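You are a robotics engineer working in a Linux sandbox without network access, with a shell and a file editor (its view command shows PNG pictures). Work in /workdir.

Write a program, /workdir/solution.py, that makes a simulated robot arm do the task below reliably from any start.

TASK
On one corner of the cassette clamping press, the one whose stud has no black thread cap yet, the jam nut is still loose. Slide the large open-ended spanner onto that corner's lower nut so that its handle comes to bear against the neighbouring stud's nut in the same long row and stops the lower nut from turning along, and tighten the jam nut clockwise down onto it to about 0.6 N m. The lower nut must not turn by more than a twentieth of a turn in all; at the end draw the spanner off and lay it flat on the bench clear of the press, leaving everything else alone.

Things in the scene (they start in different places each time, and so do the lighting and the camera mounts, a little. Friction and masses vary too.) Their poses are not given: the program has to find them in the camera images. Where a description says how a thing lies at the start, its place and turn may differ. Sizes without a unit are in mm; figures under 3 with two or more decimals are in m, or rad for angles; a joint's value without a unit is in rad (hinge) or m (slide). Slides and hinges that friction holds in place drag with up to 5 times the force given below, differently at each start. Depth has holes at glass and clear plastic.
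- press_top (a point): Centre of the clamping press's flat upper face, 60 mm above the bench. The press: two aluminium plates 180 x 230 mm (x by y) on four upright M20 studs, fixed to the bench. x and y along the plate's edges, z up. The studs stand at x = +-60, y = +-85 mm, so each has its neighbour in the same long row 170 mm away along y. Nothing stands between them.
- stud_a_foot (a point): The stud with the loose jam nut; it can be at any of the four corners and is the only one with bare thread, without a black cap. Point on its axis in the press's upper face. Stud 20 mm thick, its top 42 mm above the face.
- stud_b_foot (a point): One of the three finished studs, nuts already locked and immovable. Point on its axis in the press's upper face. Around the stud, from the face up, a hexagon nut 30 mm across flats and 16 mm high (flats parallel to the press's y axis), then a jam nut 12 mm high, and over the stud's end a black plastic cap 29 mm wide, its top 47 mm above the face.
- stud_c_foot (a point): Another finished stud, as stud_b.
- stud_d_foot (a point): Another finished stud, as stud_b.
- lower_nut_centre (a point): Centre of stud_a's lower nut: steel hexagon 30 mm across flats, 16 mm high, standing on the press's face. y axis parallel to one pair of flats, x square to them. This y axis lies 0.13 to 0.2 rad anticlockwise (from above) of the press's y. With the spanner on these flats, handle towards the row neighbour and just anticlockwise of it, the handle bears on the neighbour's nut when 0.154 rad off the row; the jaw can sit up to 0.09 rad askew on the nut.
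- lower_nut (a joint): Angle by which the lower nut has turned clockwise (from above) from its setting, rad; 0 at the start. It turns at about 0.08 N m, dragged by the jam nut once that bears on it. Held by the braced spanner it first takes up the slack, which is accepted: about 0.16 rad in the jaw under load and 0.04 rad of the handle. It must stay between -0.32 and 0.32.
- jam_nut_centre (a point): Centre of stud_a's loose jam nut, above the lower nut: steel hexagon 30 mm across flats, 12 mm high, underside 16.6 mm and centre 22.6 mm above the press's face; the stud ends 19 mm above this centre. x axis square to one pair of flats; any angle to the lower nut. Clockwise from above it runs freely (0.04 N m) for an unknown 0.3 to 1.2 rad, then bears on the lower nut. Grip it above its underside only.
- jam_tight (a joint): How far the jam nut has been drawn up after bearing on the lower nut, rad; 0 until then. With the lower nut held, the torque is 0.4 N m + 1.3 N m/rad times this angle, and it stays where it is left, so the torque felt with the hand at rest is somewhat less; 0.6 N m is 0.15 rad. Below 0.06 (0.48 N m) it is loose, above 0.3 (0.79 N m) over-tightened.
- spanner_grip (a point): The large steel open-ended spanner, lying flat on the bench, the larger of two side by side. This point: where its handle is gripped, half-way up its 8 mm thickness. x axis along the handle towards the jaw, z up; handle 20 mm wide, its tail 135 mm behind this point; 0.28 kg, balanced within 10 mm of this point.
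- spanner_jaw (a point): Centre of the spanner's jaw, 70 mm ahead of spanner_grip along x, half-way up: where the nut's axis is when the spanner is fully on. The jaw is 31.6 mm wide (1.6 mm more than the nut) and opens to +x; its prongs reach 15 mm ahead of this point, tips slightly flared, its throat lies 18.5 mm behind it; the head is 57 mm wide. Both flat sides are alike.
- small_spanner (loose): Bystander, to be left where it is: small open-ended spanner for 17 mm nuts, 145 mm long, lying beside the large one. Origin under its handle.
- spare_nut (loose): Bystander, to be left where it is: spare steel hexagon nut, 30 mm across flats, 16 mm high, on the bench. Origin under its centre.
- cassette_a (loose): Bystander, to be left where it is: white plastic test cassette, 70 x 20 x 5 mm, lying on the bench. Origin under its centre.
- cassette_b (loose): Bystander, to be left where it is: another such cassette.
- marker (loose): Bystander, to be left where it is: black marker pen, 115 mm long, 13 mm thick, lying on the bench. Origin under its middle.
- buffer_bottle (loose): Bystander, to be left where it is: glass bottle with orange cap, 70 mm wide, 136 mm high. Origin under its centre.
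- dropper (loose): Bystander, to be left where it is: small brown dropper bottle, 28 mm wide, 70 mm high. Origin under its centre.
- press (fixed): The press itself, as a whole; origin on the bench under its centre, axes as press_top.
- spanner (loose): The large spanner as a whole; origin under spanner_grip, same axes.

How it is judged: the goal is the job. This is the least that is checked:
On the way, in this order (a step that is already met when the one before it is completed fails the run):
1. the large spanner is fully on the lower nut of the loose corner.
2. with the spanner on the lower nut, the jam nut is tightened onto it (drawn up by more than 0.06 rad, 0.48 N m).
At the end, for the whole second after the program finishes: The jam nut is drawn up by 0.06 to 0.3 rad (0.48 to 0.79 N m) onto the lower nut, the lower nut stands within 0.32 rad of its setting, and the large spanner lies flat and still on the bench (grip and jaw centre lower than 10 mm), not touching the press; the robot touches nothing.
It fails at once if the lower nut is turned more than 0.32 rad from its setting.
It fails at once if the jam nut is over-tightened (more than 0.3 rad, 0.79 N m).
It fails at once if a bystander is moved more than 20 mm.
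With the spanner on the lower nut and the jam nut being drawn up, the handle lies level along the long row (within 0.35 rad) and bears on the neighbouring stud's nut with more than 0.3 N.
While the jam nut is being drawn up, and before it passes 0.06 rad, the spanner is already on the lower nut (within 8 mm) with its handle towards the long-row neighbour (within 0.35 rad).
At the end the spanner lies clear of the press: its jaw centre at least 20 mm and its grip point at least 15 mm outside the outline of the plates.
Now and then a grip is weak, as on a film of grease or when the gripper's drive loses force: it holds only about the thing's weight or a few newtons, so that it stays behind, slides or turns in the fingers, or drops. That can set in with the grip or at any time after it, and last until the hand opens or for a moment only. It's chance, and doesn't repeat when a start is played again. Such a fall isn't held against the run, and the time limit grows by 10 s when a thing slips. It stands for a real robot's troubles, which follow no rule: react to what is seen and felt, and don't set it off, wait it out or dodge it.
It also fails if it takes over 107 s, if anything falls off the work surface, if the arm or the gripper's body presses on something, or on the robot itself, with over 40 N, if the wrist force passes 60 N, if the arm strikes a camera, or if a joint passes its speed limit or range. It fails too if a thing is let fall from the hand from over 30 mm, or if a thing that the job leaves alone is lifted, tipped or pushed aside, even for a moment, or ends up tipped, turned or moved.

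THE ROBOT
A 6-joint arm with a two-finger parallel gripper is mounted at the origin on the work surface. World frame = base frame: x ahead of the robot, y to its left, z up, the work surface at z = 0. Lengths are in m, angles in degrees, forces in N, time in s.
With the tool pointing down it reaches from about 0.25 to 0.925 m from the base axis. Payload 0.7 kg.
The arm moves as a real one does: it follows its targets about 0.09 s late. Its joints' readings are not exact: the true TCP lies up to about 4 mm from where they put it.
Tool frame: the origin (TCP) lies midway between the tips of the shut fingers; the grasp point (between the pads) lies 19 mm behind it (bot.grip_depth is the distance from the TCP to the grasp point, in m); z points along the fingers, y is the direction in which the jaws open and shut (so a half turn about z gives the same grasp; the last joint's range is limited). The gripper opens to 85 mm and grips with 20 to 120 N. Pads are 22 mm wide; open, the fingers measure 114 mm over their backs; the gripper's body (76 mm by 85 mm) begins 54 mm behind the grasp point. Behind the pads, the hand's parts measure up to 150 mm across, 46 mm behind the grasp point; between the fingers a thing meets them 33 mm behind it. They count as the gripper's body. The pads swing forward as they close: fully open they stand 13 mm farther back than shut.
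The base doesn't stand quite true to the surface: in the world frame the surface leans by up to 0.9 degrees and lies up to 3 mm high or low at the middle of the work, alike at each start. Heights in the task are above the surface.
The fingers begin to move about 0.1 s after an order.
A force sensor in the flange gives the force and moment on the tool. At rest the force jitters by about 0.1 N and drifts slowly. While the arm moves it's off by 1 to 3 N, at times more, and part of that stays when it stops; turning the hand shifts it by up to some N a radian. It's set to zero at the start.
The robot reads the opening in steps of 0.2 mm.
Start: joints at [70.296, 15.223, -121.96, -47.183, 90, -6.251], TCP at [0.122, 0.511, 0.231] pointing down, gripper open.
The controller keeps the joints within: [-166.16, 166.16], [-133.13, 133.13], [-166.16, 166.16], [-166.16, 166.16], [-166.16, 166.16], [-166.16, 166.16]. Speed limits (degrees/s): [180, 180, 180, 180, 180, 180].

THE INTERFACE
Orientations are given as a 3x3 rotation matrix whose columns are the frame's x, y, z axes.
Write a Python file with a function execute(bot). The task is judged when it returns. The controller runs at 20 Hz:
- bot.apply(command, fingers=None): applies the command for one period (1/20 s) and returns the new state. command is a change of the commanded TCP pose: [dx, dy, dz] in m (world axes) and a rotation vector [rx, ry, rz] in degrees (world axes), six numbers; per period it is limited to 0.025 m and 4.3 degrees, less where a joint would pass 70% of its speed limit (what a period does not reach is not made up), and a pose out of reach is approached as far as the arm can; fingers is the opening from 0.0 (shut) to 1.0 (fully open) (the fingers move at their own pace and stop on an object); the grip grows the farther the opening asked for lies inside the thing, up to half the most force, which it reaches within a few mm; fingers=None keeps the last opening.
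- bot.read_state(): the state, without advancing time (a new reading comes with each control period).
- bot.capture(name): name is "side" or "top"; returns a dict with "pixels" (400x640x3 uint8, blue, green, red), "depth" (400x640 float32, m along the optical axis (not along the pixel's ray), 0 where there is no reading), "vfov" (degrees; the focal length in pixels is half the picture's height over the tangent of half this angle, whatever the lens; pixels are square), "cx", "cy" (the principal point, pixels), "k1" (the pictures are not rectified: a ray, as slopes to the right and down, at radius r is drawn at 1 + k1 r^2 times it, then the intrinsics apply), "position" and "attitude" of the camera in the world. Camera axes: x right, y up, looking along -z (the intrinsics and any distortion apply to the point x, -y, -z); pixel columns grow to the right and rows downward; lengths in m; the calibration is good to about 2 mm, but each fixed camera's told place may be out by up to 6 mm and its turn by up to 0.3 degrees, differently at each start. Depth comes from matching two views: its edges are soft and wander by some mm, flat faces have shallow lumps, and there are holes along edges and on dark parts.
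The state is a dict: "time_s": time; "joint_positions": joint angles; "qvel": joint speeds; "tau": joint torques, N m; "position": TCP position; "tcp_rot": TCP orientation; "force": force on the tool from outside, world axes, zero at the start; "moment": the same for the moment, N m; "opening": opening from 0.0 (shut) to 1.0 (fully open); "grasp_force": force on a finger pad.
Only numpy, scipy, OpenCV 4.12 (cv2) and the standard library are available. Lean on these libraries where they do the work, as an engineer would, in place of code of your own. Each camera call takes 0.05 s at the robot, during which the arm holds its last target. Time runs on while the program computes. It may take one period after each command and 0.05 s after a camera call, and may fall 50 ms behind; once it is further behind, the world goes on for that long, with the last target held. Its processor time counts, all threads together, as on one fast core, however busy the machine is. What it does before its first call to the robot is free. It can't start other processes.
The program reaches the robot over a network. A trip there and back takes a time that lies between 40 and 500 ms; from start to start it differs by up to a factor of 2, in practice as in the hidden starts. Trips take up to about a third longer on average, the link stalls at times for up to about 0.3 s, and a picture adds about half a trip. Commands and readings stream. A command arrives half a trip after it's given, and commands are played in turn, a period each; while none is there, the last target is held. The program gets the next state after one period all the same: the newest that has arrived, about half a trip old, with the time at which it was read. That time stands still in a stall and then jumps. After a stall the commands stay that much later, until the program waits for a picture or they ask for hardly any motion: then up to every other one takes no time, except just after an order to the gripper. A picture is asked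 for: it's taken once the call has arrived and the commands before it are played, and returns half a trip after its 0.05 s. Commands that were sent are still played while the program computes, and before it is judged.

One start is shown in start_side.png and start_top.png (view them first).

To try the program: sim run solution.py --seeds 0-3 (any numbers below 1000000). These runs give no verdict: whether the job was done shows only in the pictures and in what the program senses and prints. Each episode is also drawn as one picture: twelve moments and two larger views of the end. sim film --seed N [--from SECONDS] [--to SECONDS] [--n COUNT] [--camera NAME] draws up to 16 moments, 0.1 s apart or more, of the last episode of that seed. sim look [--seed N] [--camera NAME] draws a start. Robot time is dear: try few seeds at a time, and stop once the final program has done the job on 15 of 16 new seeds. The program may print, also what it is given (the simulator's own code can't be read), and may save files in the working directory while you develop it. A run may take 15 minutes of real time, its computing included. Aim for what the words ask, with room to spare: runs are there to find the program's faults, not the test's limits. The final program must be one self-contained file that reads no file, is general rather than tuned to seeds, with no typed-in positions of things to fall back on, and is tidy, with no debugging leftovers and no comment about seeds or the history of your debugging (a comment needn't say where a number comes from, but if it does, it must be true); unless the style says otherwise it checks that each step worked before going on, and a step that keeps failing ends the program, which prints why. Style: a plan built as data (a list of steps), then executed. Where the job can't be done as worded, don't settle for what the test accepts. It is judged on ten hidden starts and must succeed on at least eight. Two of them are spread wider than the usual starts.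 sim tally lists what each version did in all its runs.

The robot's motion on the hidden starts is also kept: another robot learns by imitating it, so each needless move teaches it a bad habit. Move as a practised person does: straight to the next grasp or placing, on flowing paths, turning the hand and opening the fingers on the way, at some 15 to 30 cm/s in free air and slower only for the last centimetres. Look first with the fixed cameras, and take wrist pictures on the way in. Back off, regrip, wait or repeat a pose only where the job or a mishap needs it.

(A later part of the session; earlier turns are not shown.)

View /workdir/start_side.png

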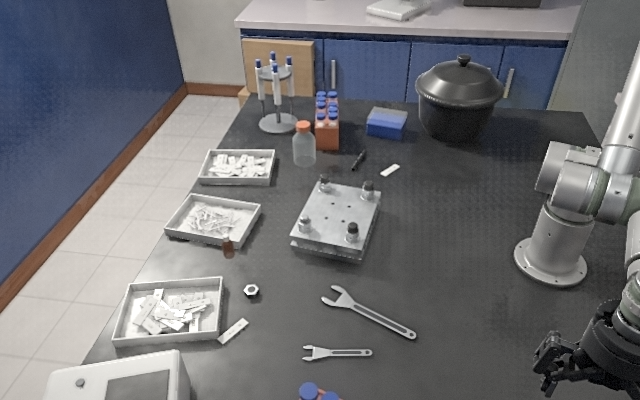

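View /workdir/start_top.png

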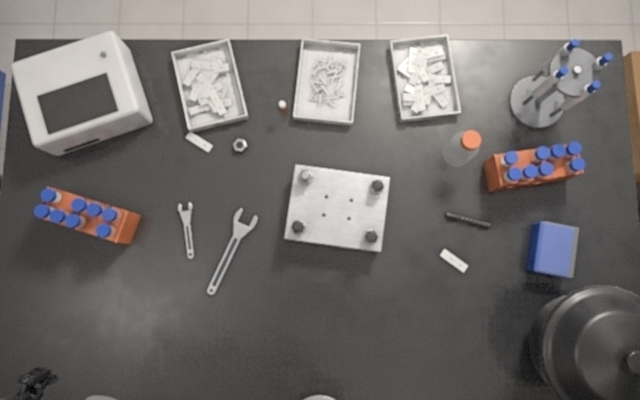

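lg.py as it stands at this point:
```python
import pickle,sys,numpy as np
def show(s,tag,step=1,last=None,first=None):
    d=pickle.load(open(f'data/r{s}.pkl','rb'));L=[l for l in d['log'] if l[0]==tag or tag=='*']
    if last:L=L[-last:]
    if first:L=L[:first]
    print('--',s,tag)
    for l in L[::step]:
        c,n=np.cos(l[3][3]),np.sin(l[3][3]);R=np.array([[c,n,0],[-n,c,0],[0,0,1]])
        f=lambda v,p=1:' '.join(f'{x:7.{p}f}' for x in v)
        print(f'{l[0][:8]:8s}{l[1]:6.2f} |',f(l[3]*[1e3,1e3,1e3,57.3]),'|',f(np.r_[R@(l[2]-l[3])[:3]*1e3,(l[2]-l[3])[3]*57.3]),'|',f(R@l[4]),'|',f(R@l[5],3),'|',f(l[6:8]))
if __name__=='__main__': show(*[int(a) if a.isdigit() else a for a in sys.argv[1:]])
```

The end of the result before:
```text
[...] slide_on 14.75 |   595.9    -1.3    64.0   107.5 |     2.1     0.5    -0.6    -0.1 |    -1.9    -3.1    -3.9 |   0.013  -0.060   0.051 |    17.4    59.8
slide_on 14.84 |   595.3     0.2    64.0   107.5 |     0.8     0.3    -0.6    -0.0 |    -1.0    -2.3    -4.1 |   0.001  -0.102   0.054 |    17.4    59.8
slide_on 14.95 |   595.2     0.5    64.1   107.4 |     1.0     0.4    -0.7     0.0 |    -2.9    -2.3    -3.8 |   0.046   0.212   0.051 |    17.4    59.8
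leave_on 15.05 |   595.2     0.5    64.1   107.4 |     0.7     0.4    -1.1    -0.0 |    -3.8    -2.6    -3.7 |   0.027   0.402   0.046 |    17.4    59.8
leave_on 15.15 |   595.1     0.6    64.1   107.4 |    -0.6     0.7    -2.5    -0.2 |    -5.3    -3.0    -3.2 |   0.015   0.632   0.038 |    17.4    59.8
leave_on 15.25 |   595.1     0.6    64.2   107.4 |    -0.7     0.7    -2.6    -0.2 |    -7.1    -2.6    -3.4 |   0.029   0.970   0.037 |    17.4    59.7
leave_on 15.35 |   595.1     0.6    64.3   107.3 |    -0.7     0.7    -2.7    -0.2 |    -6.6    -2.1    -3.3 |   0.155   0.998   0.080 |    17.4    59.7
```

```bash
cd /workdir; python3 - <<'E'
import pickle,cv2,numpy as np
d=pickle.load(open('data/r17.pkl','rb'))
P=[p for p in d['pics'] if p[1]=='top'];print([p[0] for p in P])
cv2.imwrite('pics/a.png',np.hstack([cv2.resize(p[2]['pixels'][100:330,270:480],None,fx=3,fy=3,interpolation=cv2.INTER_CUBIC) for p in P[1:]]))
E
python3 lg.py 17 '*' 6 | awk '$2>8 && $2<24'; python3 lg.py 17 '*' 12 | awk '$2>35'
```

View /workdir/pics/a.png

```text
['survey', 'sight_spanner', 'find_spanner_again', 'sight_spanner']
-- 17 *
carry_to  8.23 |   473.8  -116.3   121.9    87.4 |    -8.7    -4.9    -3.3    -0.1 |    -1.3    -0.2    -3.2 |  -0.032   0.082   0.003 |    17.1    58.9
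let_go    8.87 |   478.1  -124.7   119.0    87.4 |    -0.5    -0.2    17.2    -0.0 |     1.1     0.4    -2.5 |  -0.031  -0.008   0.028 |    17.1    58.9
let_go    9.16 |   476.8  -123.8   151.9    87.4 |     0.4     7.6    50.0    -0.0 |    -0.3     0.1    -3.6 |  -0.037   0.001   0.034 |    17.1    58.8
let_go    9.47 |   456.2  -119.9   211.5    87.5 |     9.8    53.9     0.1    -0.1 |    -0.6    -1.0    -0.9 |  -0.132  -0.008   0.004 |    17.1    58.9
let_go    9.76 |   382.6  -102.7   211.2    87.5 |     7.0    39.0   -16.1    -0.1 |     0.8     0.6    -2.3 |   0.036  -0.037   0.001 |    17.1    58.9
let_go   10.07 |   344.9   -94.4   179.6    87.4 |     1.2     5.0   -53.8    -0.1 |     1.9     0.9    -2.8 |   0.055  -0.051   0.001 |    17.1    58.9
let_go   10.36 |   343.0   -94.3   110.1    87.4 |     1.2     3.2   -22.1    -0.1 |    -1.9     1.1    -1.3 |  -0.037  -0.069  -0.030 |    17.1    58.8
let_go   10.67 |   343.1   -94.7    83.1    87.4 |     1.5     3.3   -12.9    -0.1 |     0.2     0.2    -2.3 |  -0.031   0.006   0.022 |    17.1    58.9
let_go   10.97 |   343.3   -94.9    65.2    87.4 |     1.8     3.5   -12.9    -0.1 |     0.7     0.1    -1.7 |  -0.021  -0.044  -0.012 |    17.1    58.9
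let_go   11.27 |   343.2   -95.1    47.0    87.4 |     1.9     3.4   -12.6    -0.0 |     0.4     0.9    -2.6 |  -0.021  -0.035  -0.000 |    17.1    58.9
let_go   11.56 |   341.6   -94.5    29.5    87.4 |     1.5     1.8   -13.0    -0.0 |    -0.1     0.8    -1.5 |  -0.028  -0.025   0.001 |    17.1    58.9
let_go   11.87 |   339.9   -93.9    11.6    87.3 |     0.9     0.1    -6.7     0.1 |     0.7    -0.5    -0.5 |  -0.047   0.070   0.022 |    17.1    59.1
let_go   12.16 |   339.9   -93.6     5.2    87.3 |     0.6     0.1    -2.6     0.1 |    -0.3     0.5     3.0 |   0.038   0.410  -0.030 |    17.1    59.5
let_go   12.47 |   341.0   -93.4     4.8    87.3 |     0.4     1.1    -2.3     0.0 |     0.7     0.3     1.4 |  -0.008   0.042   0.029 |    20.7     0.0
find_spa 12.77 |   340.0   -92.7     3.0    87.4 |    -0.3     0.1    16.1     0.0 |    -0.4    -0.2     1.3 |  -0.039   0.005  -0.023 |    32.9     0.0
find_spa 13.06 |   340.3   -92.5    33.9    87.4 |    -0.5     0.4    56.1     0.0 |     0.1    -1.3     0.3 |   0.010   0.011   0.004 |    32.9     0.0
find_spa 13.37 |   338.5   -90.3   111.4    87.3 |    22.9     8.9    31.2    -0.4 |    -0.0     0.5    -1.4 |  -0.009   0.057   0.004 |    32.9     0.0
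find_spa 13.66 |   327.1   -47.0   148.4    86.3 |    51.1    25.6     6.7    -0.7 |    -0.2     0.2     1.7 |   0.002  -0.004  -0.016 |    32.9     0.0
find_spa 13.97 |   299.4    30.4   159.1    85.0 |    47.3    25.1     7.4    -0.8 |    -0.2    -1.1     0.4 |   0.012  -0.013  -0.014 |    32.9     0.0
find_spa 14.26 |   270.0   102.5   168.8    83.8 |    48.9    23.2     9.0    -0.8 |     0.5     1.4     1.3 |  -0.009   0.021   0.002 |    32.9     0.0
find_spa 14.56 |   243.6   176.3   180.2    82.5 |    48.7    24.3     8.9    -0.8 |    -0.8    -0.3    -0.6 |   0.016  -0.021  -0.011 |    32.9     0.0
find_spa 14.79 |   223.3   233.8   189.9    81.5 |    63.6    33.6    10.5    -1.2 |    -1.0     1.2    -1.2 |   0.032  -0.001  -0.014 |    32.9     0.0
find_spa 15.17 |   200.5   298.5   200.8    80.1 |    71.3    40.1    11.0    -1.1 |    -1.3    -1.1     0.7 |  -0.031   0.046   0.014 |    32.9     0.0
find_spa 15.46 |   175.0   370.9   212.0    79.0 |    72.0    42.6    11.0    -1.3 |     0.1    -1.6     1.8 |   0.001  -0.008  -0.009 |    32.9     0.0
find_spa 15.75 |   149.5   442.8   223.1    77.7 |    58.2    36.3     8.8    -1.0 |     1.6    -0.8     2.3 |   0.001   0.006  -0.004 |    32.9     0.0
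pick_spa 16.60 |   125.5   511.5   233.3    76.5 |    -3.8    -1.9    -1.7     0.1 |    -0.1    -0.5     0.7 |  -0.006   0.019   0.002 |    32.9     0.0
pick_spa 16.90 |   128.9   495.6   226.8    77.3 |   -40.9   -27.7    -7.8     0.3 |     2.2    -0.9     0.1 |   0.029   0.002   0.036 |    45.1     0.0
pick_spa 17.20 |   153.6   427.4   212.4    78.4 |   -47.0   -29.4    -9.6     0.5 |     2.4     0.4     0.1 |  -0.029   0.048   0.032 |    45.1     0.0
pick_spa 17.49 |   179.9   355.2   197.0    79.6 |   -49.5   -28.7   -10.5     0.5 |     1.5     0.5     1.6 |  -0.059   0.026   0.010 |    45.1     0.0
pick_spa 17.80 |   207.4   279.0   180.6    80.9 |   -48.4   -25.9   -10.3     0.4 |     1.9    -2.2     2.5 |  -0.068   0.043   0.027 |    45.1     0.0
pick_spa 18.10 |   234.9   205.2   166.9    82.1 |   -49.5   -23.6   -12.8     0.4 |     0.0    -2.0     1.2 |  -0.014   0.041   0.023 |    45.1     0.0
pick_spa 18.40 |   261.6   130.8   150.3    83.4 |   -49.7   -21.9   -12.4     0.5 |     1.1     1.7     0.7 |  -0.020   0.051   0.019 |    45.1     0.0
pick_spa 18.70 |   293.2    58.1   138.7    84.6 |   -52.1   -15.5   -17.0     0.5 |    -0.0     0.6     2.8 |  -0.081   0.045   0.017 |    45.1     0.0
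pick_spa 19.00 |   315.6   -15.5   121.0    85.8 |   -51.5   -17.6   -16.2     0.5 |     1.1     1.1     1.4 |  -0.051   0.032   0.023 |    45.1     0.0
pick_spa 19.30 |   339.8   -80.4   101.9    86.7 |   -13.7     0.4   -35.2     0.0 |    -0.2     1.0     3.2 |  -0.057   0.125   0.041 |    45.1     0.0
pick_spa 19.60 |   346.6   -92.0    56.4    86.9 |    -2.6     7.8   -33.9    -0.2 |    -0.1    -0.3     1.2 |  -0.050   0.020   0.003 |    45.1     0.0
pick_spa 19.89 |   342.5   -90.5    19.2    86.9 |    -3.8     3.7   -16.3    -0.2 |    -0.1    -0.4    -0.5 |  -0.012   0.008   0.009 |    45.1     0.0
pick_spa 20.19 |   343.4   -90.7     6.9    86.9 |    -3.6     4.6    -7.1    -0.2 |     0.4     0.1     1.0 |  -0.059   0.016  -0.011 |    45.1     0.0
pick_spa 20.49 |   343.9   -91.7     4.8    86.8 |    -2.7     5.1    -5.2    -0.1 |    -0.1     0.2     0.3 |  -0.019   0.024   0.011 |    45.1     0.0
pick_spa 20.79 |   344.0   -92.0     4.9    86.7 |    -2.4     5.3    -5.5    -0.0 |     0.9     0.2     1.1 |  -0.027   0.052   0.018 |    45.1     0.0
pick_spa 21.09 |   343.9   -92.0     4.4    86.7 |    -2.4     5.1    -5.1    -0.0 |     1.1    -0.3     1.0 |  -0.033   0.043   0.032 |    45.1     0.0
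pick_spa 21.39 |   343.9   -92.0     4.4    86.7 |    -2.4     5.2    -5.1    -0.0 |     0.7     0.1     1.0 |  -0.025   0.030   0.035 |    45.1     0.0
pick_spa 21.70 |   344.0   -92.0     4.5    86.7 |    -2.4     5.2    -5.5    -0.0 |     0.9     0.3     0.7 |  -0.039   0.047   0.023 |    45.1     0.0
pick_spa 21.99 |   343.8   -91.9     4.0    86.7 |    -2.5     5.0    -5.1    -0.0 |     0.6     0.3     0.5 |  -0.012   0.013   0.000 |    45.1     0.0
pick_spa 22.29 |   344.1   -92.1     4.0    86.7 |    -2.4     5.3    -5.1    -0.0 |     0.6     0.6     0.5 |  -0.035   0.023   0.013 |    45.1     0.0
pick_spa 22.60 |   344.1   -92.1     4.0    86.7 |    -2.4     5.3    -5.1    -0.0 |     0.8     0.6     1.0 |  -0.037   0.032   0.022 |    45.1     0.0
pick_spa 22.89 |   344.2   -92.1     4.1    86.7 |    -2.3     5.5    -5.5    -0.0 |     0.0     0.9     0.9 |  -0.053   0.018   0.008 |    45.1     0.0
pick_spa 23.20 |   344.0   -92.0     3.6    86.7 |    -2.4     5.2    -5.1    -0.0 |    -0.4     0.3     0.7 |  -0.027   0.001  -0.019 |    45.1     0.0
pick_spa 23.50 |   344.0   -92.0     3.6    86.7 |    -2.4     5.2    -5.1    -0.0 |     0.1     0.4     0.8 |  -0.039   0.001  -0.004 |    45.1     0.0
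pick_spa 23.80 |   344.0   -92.0     3.6    86.7 |    -2.4     5.2    -5.2    -0.0 |    -0.1     0.2     0.7 |  -0.032   0.012  -0.011 |    45.1     0.0
pick_spa 35.20 |   343.9   -92.1    -1.1    86.7 |    -2.4     5.2    -5.2    -0.0 |    -0.1     0.5     1.3 |  -0.046   0.011  -0.006 |    45.1     0.0
pick_spa 35.80 |   344.0   -92.1    -1.1    86.7 |    -2.4     5.2    -5.5    -0.0 |     0.4     0.1     0.9 |  -0.045   0.014  -0.007 |    45.1     0.0
pick_spa 36.39 |   343.9   -92.0    -1.5    86.7 |    -2.4     5.1    -5.4     0.0 |     0.6     2.5     2.4 |   0.180  -0.112   0.014 |    45.1     0.9
pick_spa 37.00 |   346.4   -93.1     5.6    86.7 |    -1.5     7.7    -4.0     0.0 |     0.2     0.8    -0.1 |  -0.034   0.006  -0.007 |    45.1     0.0
carry_to 37.60 |   344.0   -92.0     7.6    86.7 |    -2.4     5.2    -1.8     0.0 |    -0.1    -0.2    -2.2 |  -0.004  -0.003   0.007 |    15.0    58.6
carry_to 38.20 |   339.7   -89.2    78.9    86.8 |    -6.1    -6.6    47.9    -0.0 |    -0.2     1.3    -2.7 |   0.020  -0.066   0.007 |    14.8    59.6
carry_to 38.79 |   424.6  -110.2   135.1    87.1 |   -11.0   -47.1   -15.3     0.3 |     0.3    -0.6    -2.4 |  -0.056  -0.042   0.007 |    14.8    59.6
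let_go   39.65 |   483.4  -122.9   123.8    87.4 |    -2.5     4.9    -5.2    -0.0 |     0.8    -0.2    -2.1 |  -0.032  -0.020   0.022 |    14.8    59.6
let_go   40.25 |   483.6  -123.0   123.7    87.4 |    -2.4     5.2    -5.1    -0.0 |     1.0     0.1    -2.2 |  -0.024  -0.004   0.037 |    14.8    59.6
let_go   40.85 |   481.7  -122.3   132.6    87.4 |    -2.8     4.6    51.0     0.0 |     0.8    -0.1    -4.3 |  -0.031  -0.050   0.002 |    14.8    58.7
let_go   41.46 |   415.6  -104.2   216.2    87.7 |     5.0    59.3    -8.7    -0.3 |     0.5     0.0    -2.8 |   0.001  -0.040   0.011 |    14.8    59.3
let_go   42.06 |   349.9   -90.3   138.2    87.7 |    -3.1     9.9   -43.1    -0.3 |     0.2    -1.0    -1.4 |  -0.039  -0.024   0.008 |    14.8    59.4
let_go   42.66 |   349.3   -90.7    77.2    87.7 |    -2.7     9.4   -18.9    -0.3 |     0.9    -0.4    -3.2 |  -0.025  -0.037   0.006 |    14.8    59.5
let_go   43.25 |   349.1   -91.0    41.4    87.6 |    -2.4     9.2   -18.9    -0.3 |    -0.2     0.4    -3.7 |  -0.005  -0.061  -0.005 |    14.8    59.6
let_go   43.85 |   345.1   -89.6    10.0    87.6 |    -3.7     5.1    -6.6    -0.2 |    -0.0    -0.3    -1.1 |  -0.042  -0.004  -0.000 |    14.8    60.5
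let_go   44.45 |   345.2   -91.0     7.7    87.4 |    -2.3     5.2    -5.2    -0.0 |     0.3    -0.5    -1.8 |  -0.009   0.001   0.024 |    14.8    61.0
let_go   45.06 |   345.0   -90.8     7.3    87.4 |    -2.4     5.1    -5.1     0.0 |     0.5    -0.6    -1.8 |  -0.029   0.023   0.023 |    14.8    61.0
let_go   45.66 |   345.3   -91.0     7.2    87.4 |    -2.3     5.4    -5.2     0.0 |     0.4    -0.5    -2.2 |   0.006   0.014   0.017 |    14.8    61.0
let_go   46.26 |   345.3   -90.9     6.9    87.4 |    -2.3     5.3    -5.2     0.0 |     0.1    -0.6    -0.6 |   0.057  -0.007   0.005 |    14.8    61.2
let_go   46.85 |   345.3   -90.9     6.9    87.4 |    -2.3     5.3    -5.5     0.0 |     0.3    -0.2     0.8 |   0.102  -0.040   0.005 |    14.8    61.6
let_go   47.46 |   345.5   -91.0     6.8    87.4 |    -2.2     5.5    -5.7     0.0 |     0.6     1.6     8.2 |   0.390  -0.109   0.007 |    14.8    65.1
let_go   48.06 |   345.6   -91.1     6.7    87.4 |    -2.2     5.7    -6.2     0.0 |     1.5     2.4    12.4 |   0.564  -0.196   0.002 |    14.8    66.6
let_go   48.65 |   345.9   -91.2     6.7    87.4 |    -2.1     6.0    -6.7     0.0 |     2.1     3.3    16.4 |   0.687  -0.254  -0.003 |    14.8    68.7
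let_go   49.26 |   346.2   -91.3     6.6    87.4 |    -2.0     6.2    -7.2     0.0 |     2.1     4.6    21.8 |   0.855  -0.318  -0.000 |    14.8    70.4
let_go   49.85 |   346.5   -91.5     6.5    87.4 |    -1.8     6.5    -7.8     0.0 |     2.8     5.8    26.9 |   1.068  -0.377   0.001 |    14.8    72.1
let_go   50.46 |   346.7   -91.6     6.5    87.4 |    -1.7     6.8    -8.3     0.0 |     3.4     6.7    31.6 |   1.265  -0.472  -0.004 |    14.8    73.7
let_go   51.05 |   347.0   -91.7     6.4    87.4 |    -1.6     7.1    -8.9     0.0 |     3.3     7.8    37.0 |   1.465  -0.575  -0.026 |    14.8    75.0
let_go   51.66 |   347.3   -91.8     6.4    87.4 |    -1.5     7.3    -9.4     0.0 |     4.1     8.7    40.9 |   1.571  -0.593  -0.007 |    14.8    76.5
let_go   52.26 |   347.5   -91.9     6.3    87.4 |    -1.4     7.6    -9.9     0.0 |     4.9    11.6    48.2 |   2.085  -0.811  -0.035 |    14.8    78.3
let_go   52.85 |   347.8   -92.0     6.2    87.4 |    -1.3     7.9   -10.5     0.0 |     4.8    10.9    51.6 |   2.025  -0.772  -0.028 |    14.8    79.2
let_go   53.45 |   348.0   -92.1     6.2    87.4 |    -1.2     8.1   -11.0     0.0 |     5.3    12.7    57.9 |   2.306  -0.894  -0.040 |    14.8    80.7
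```

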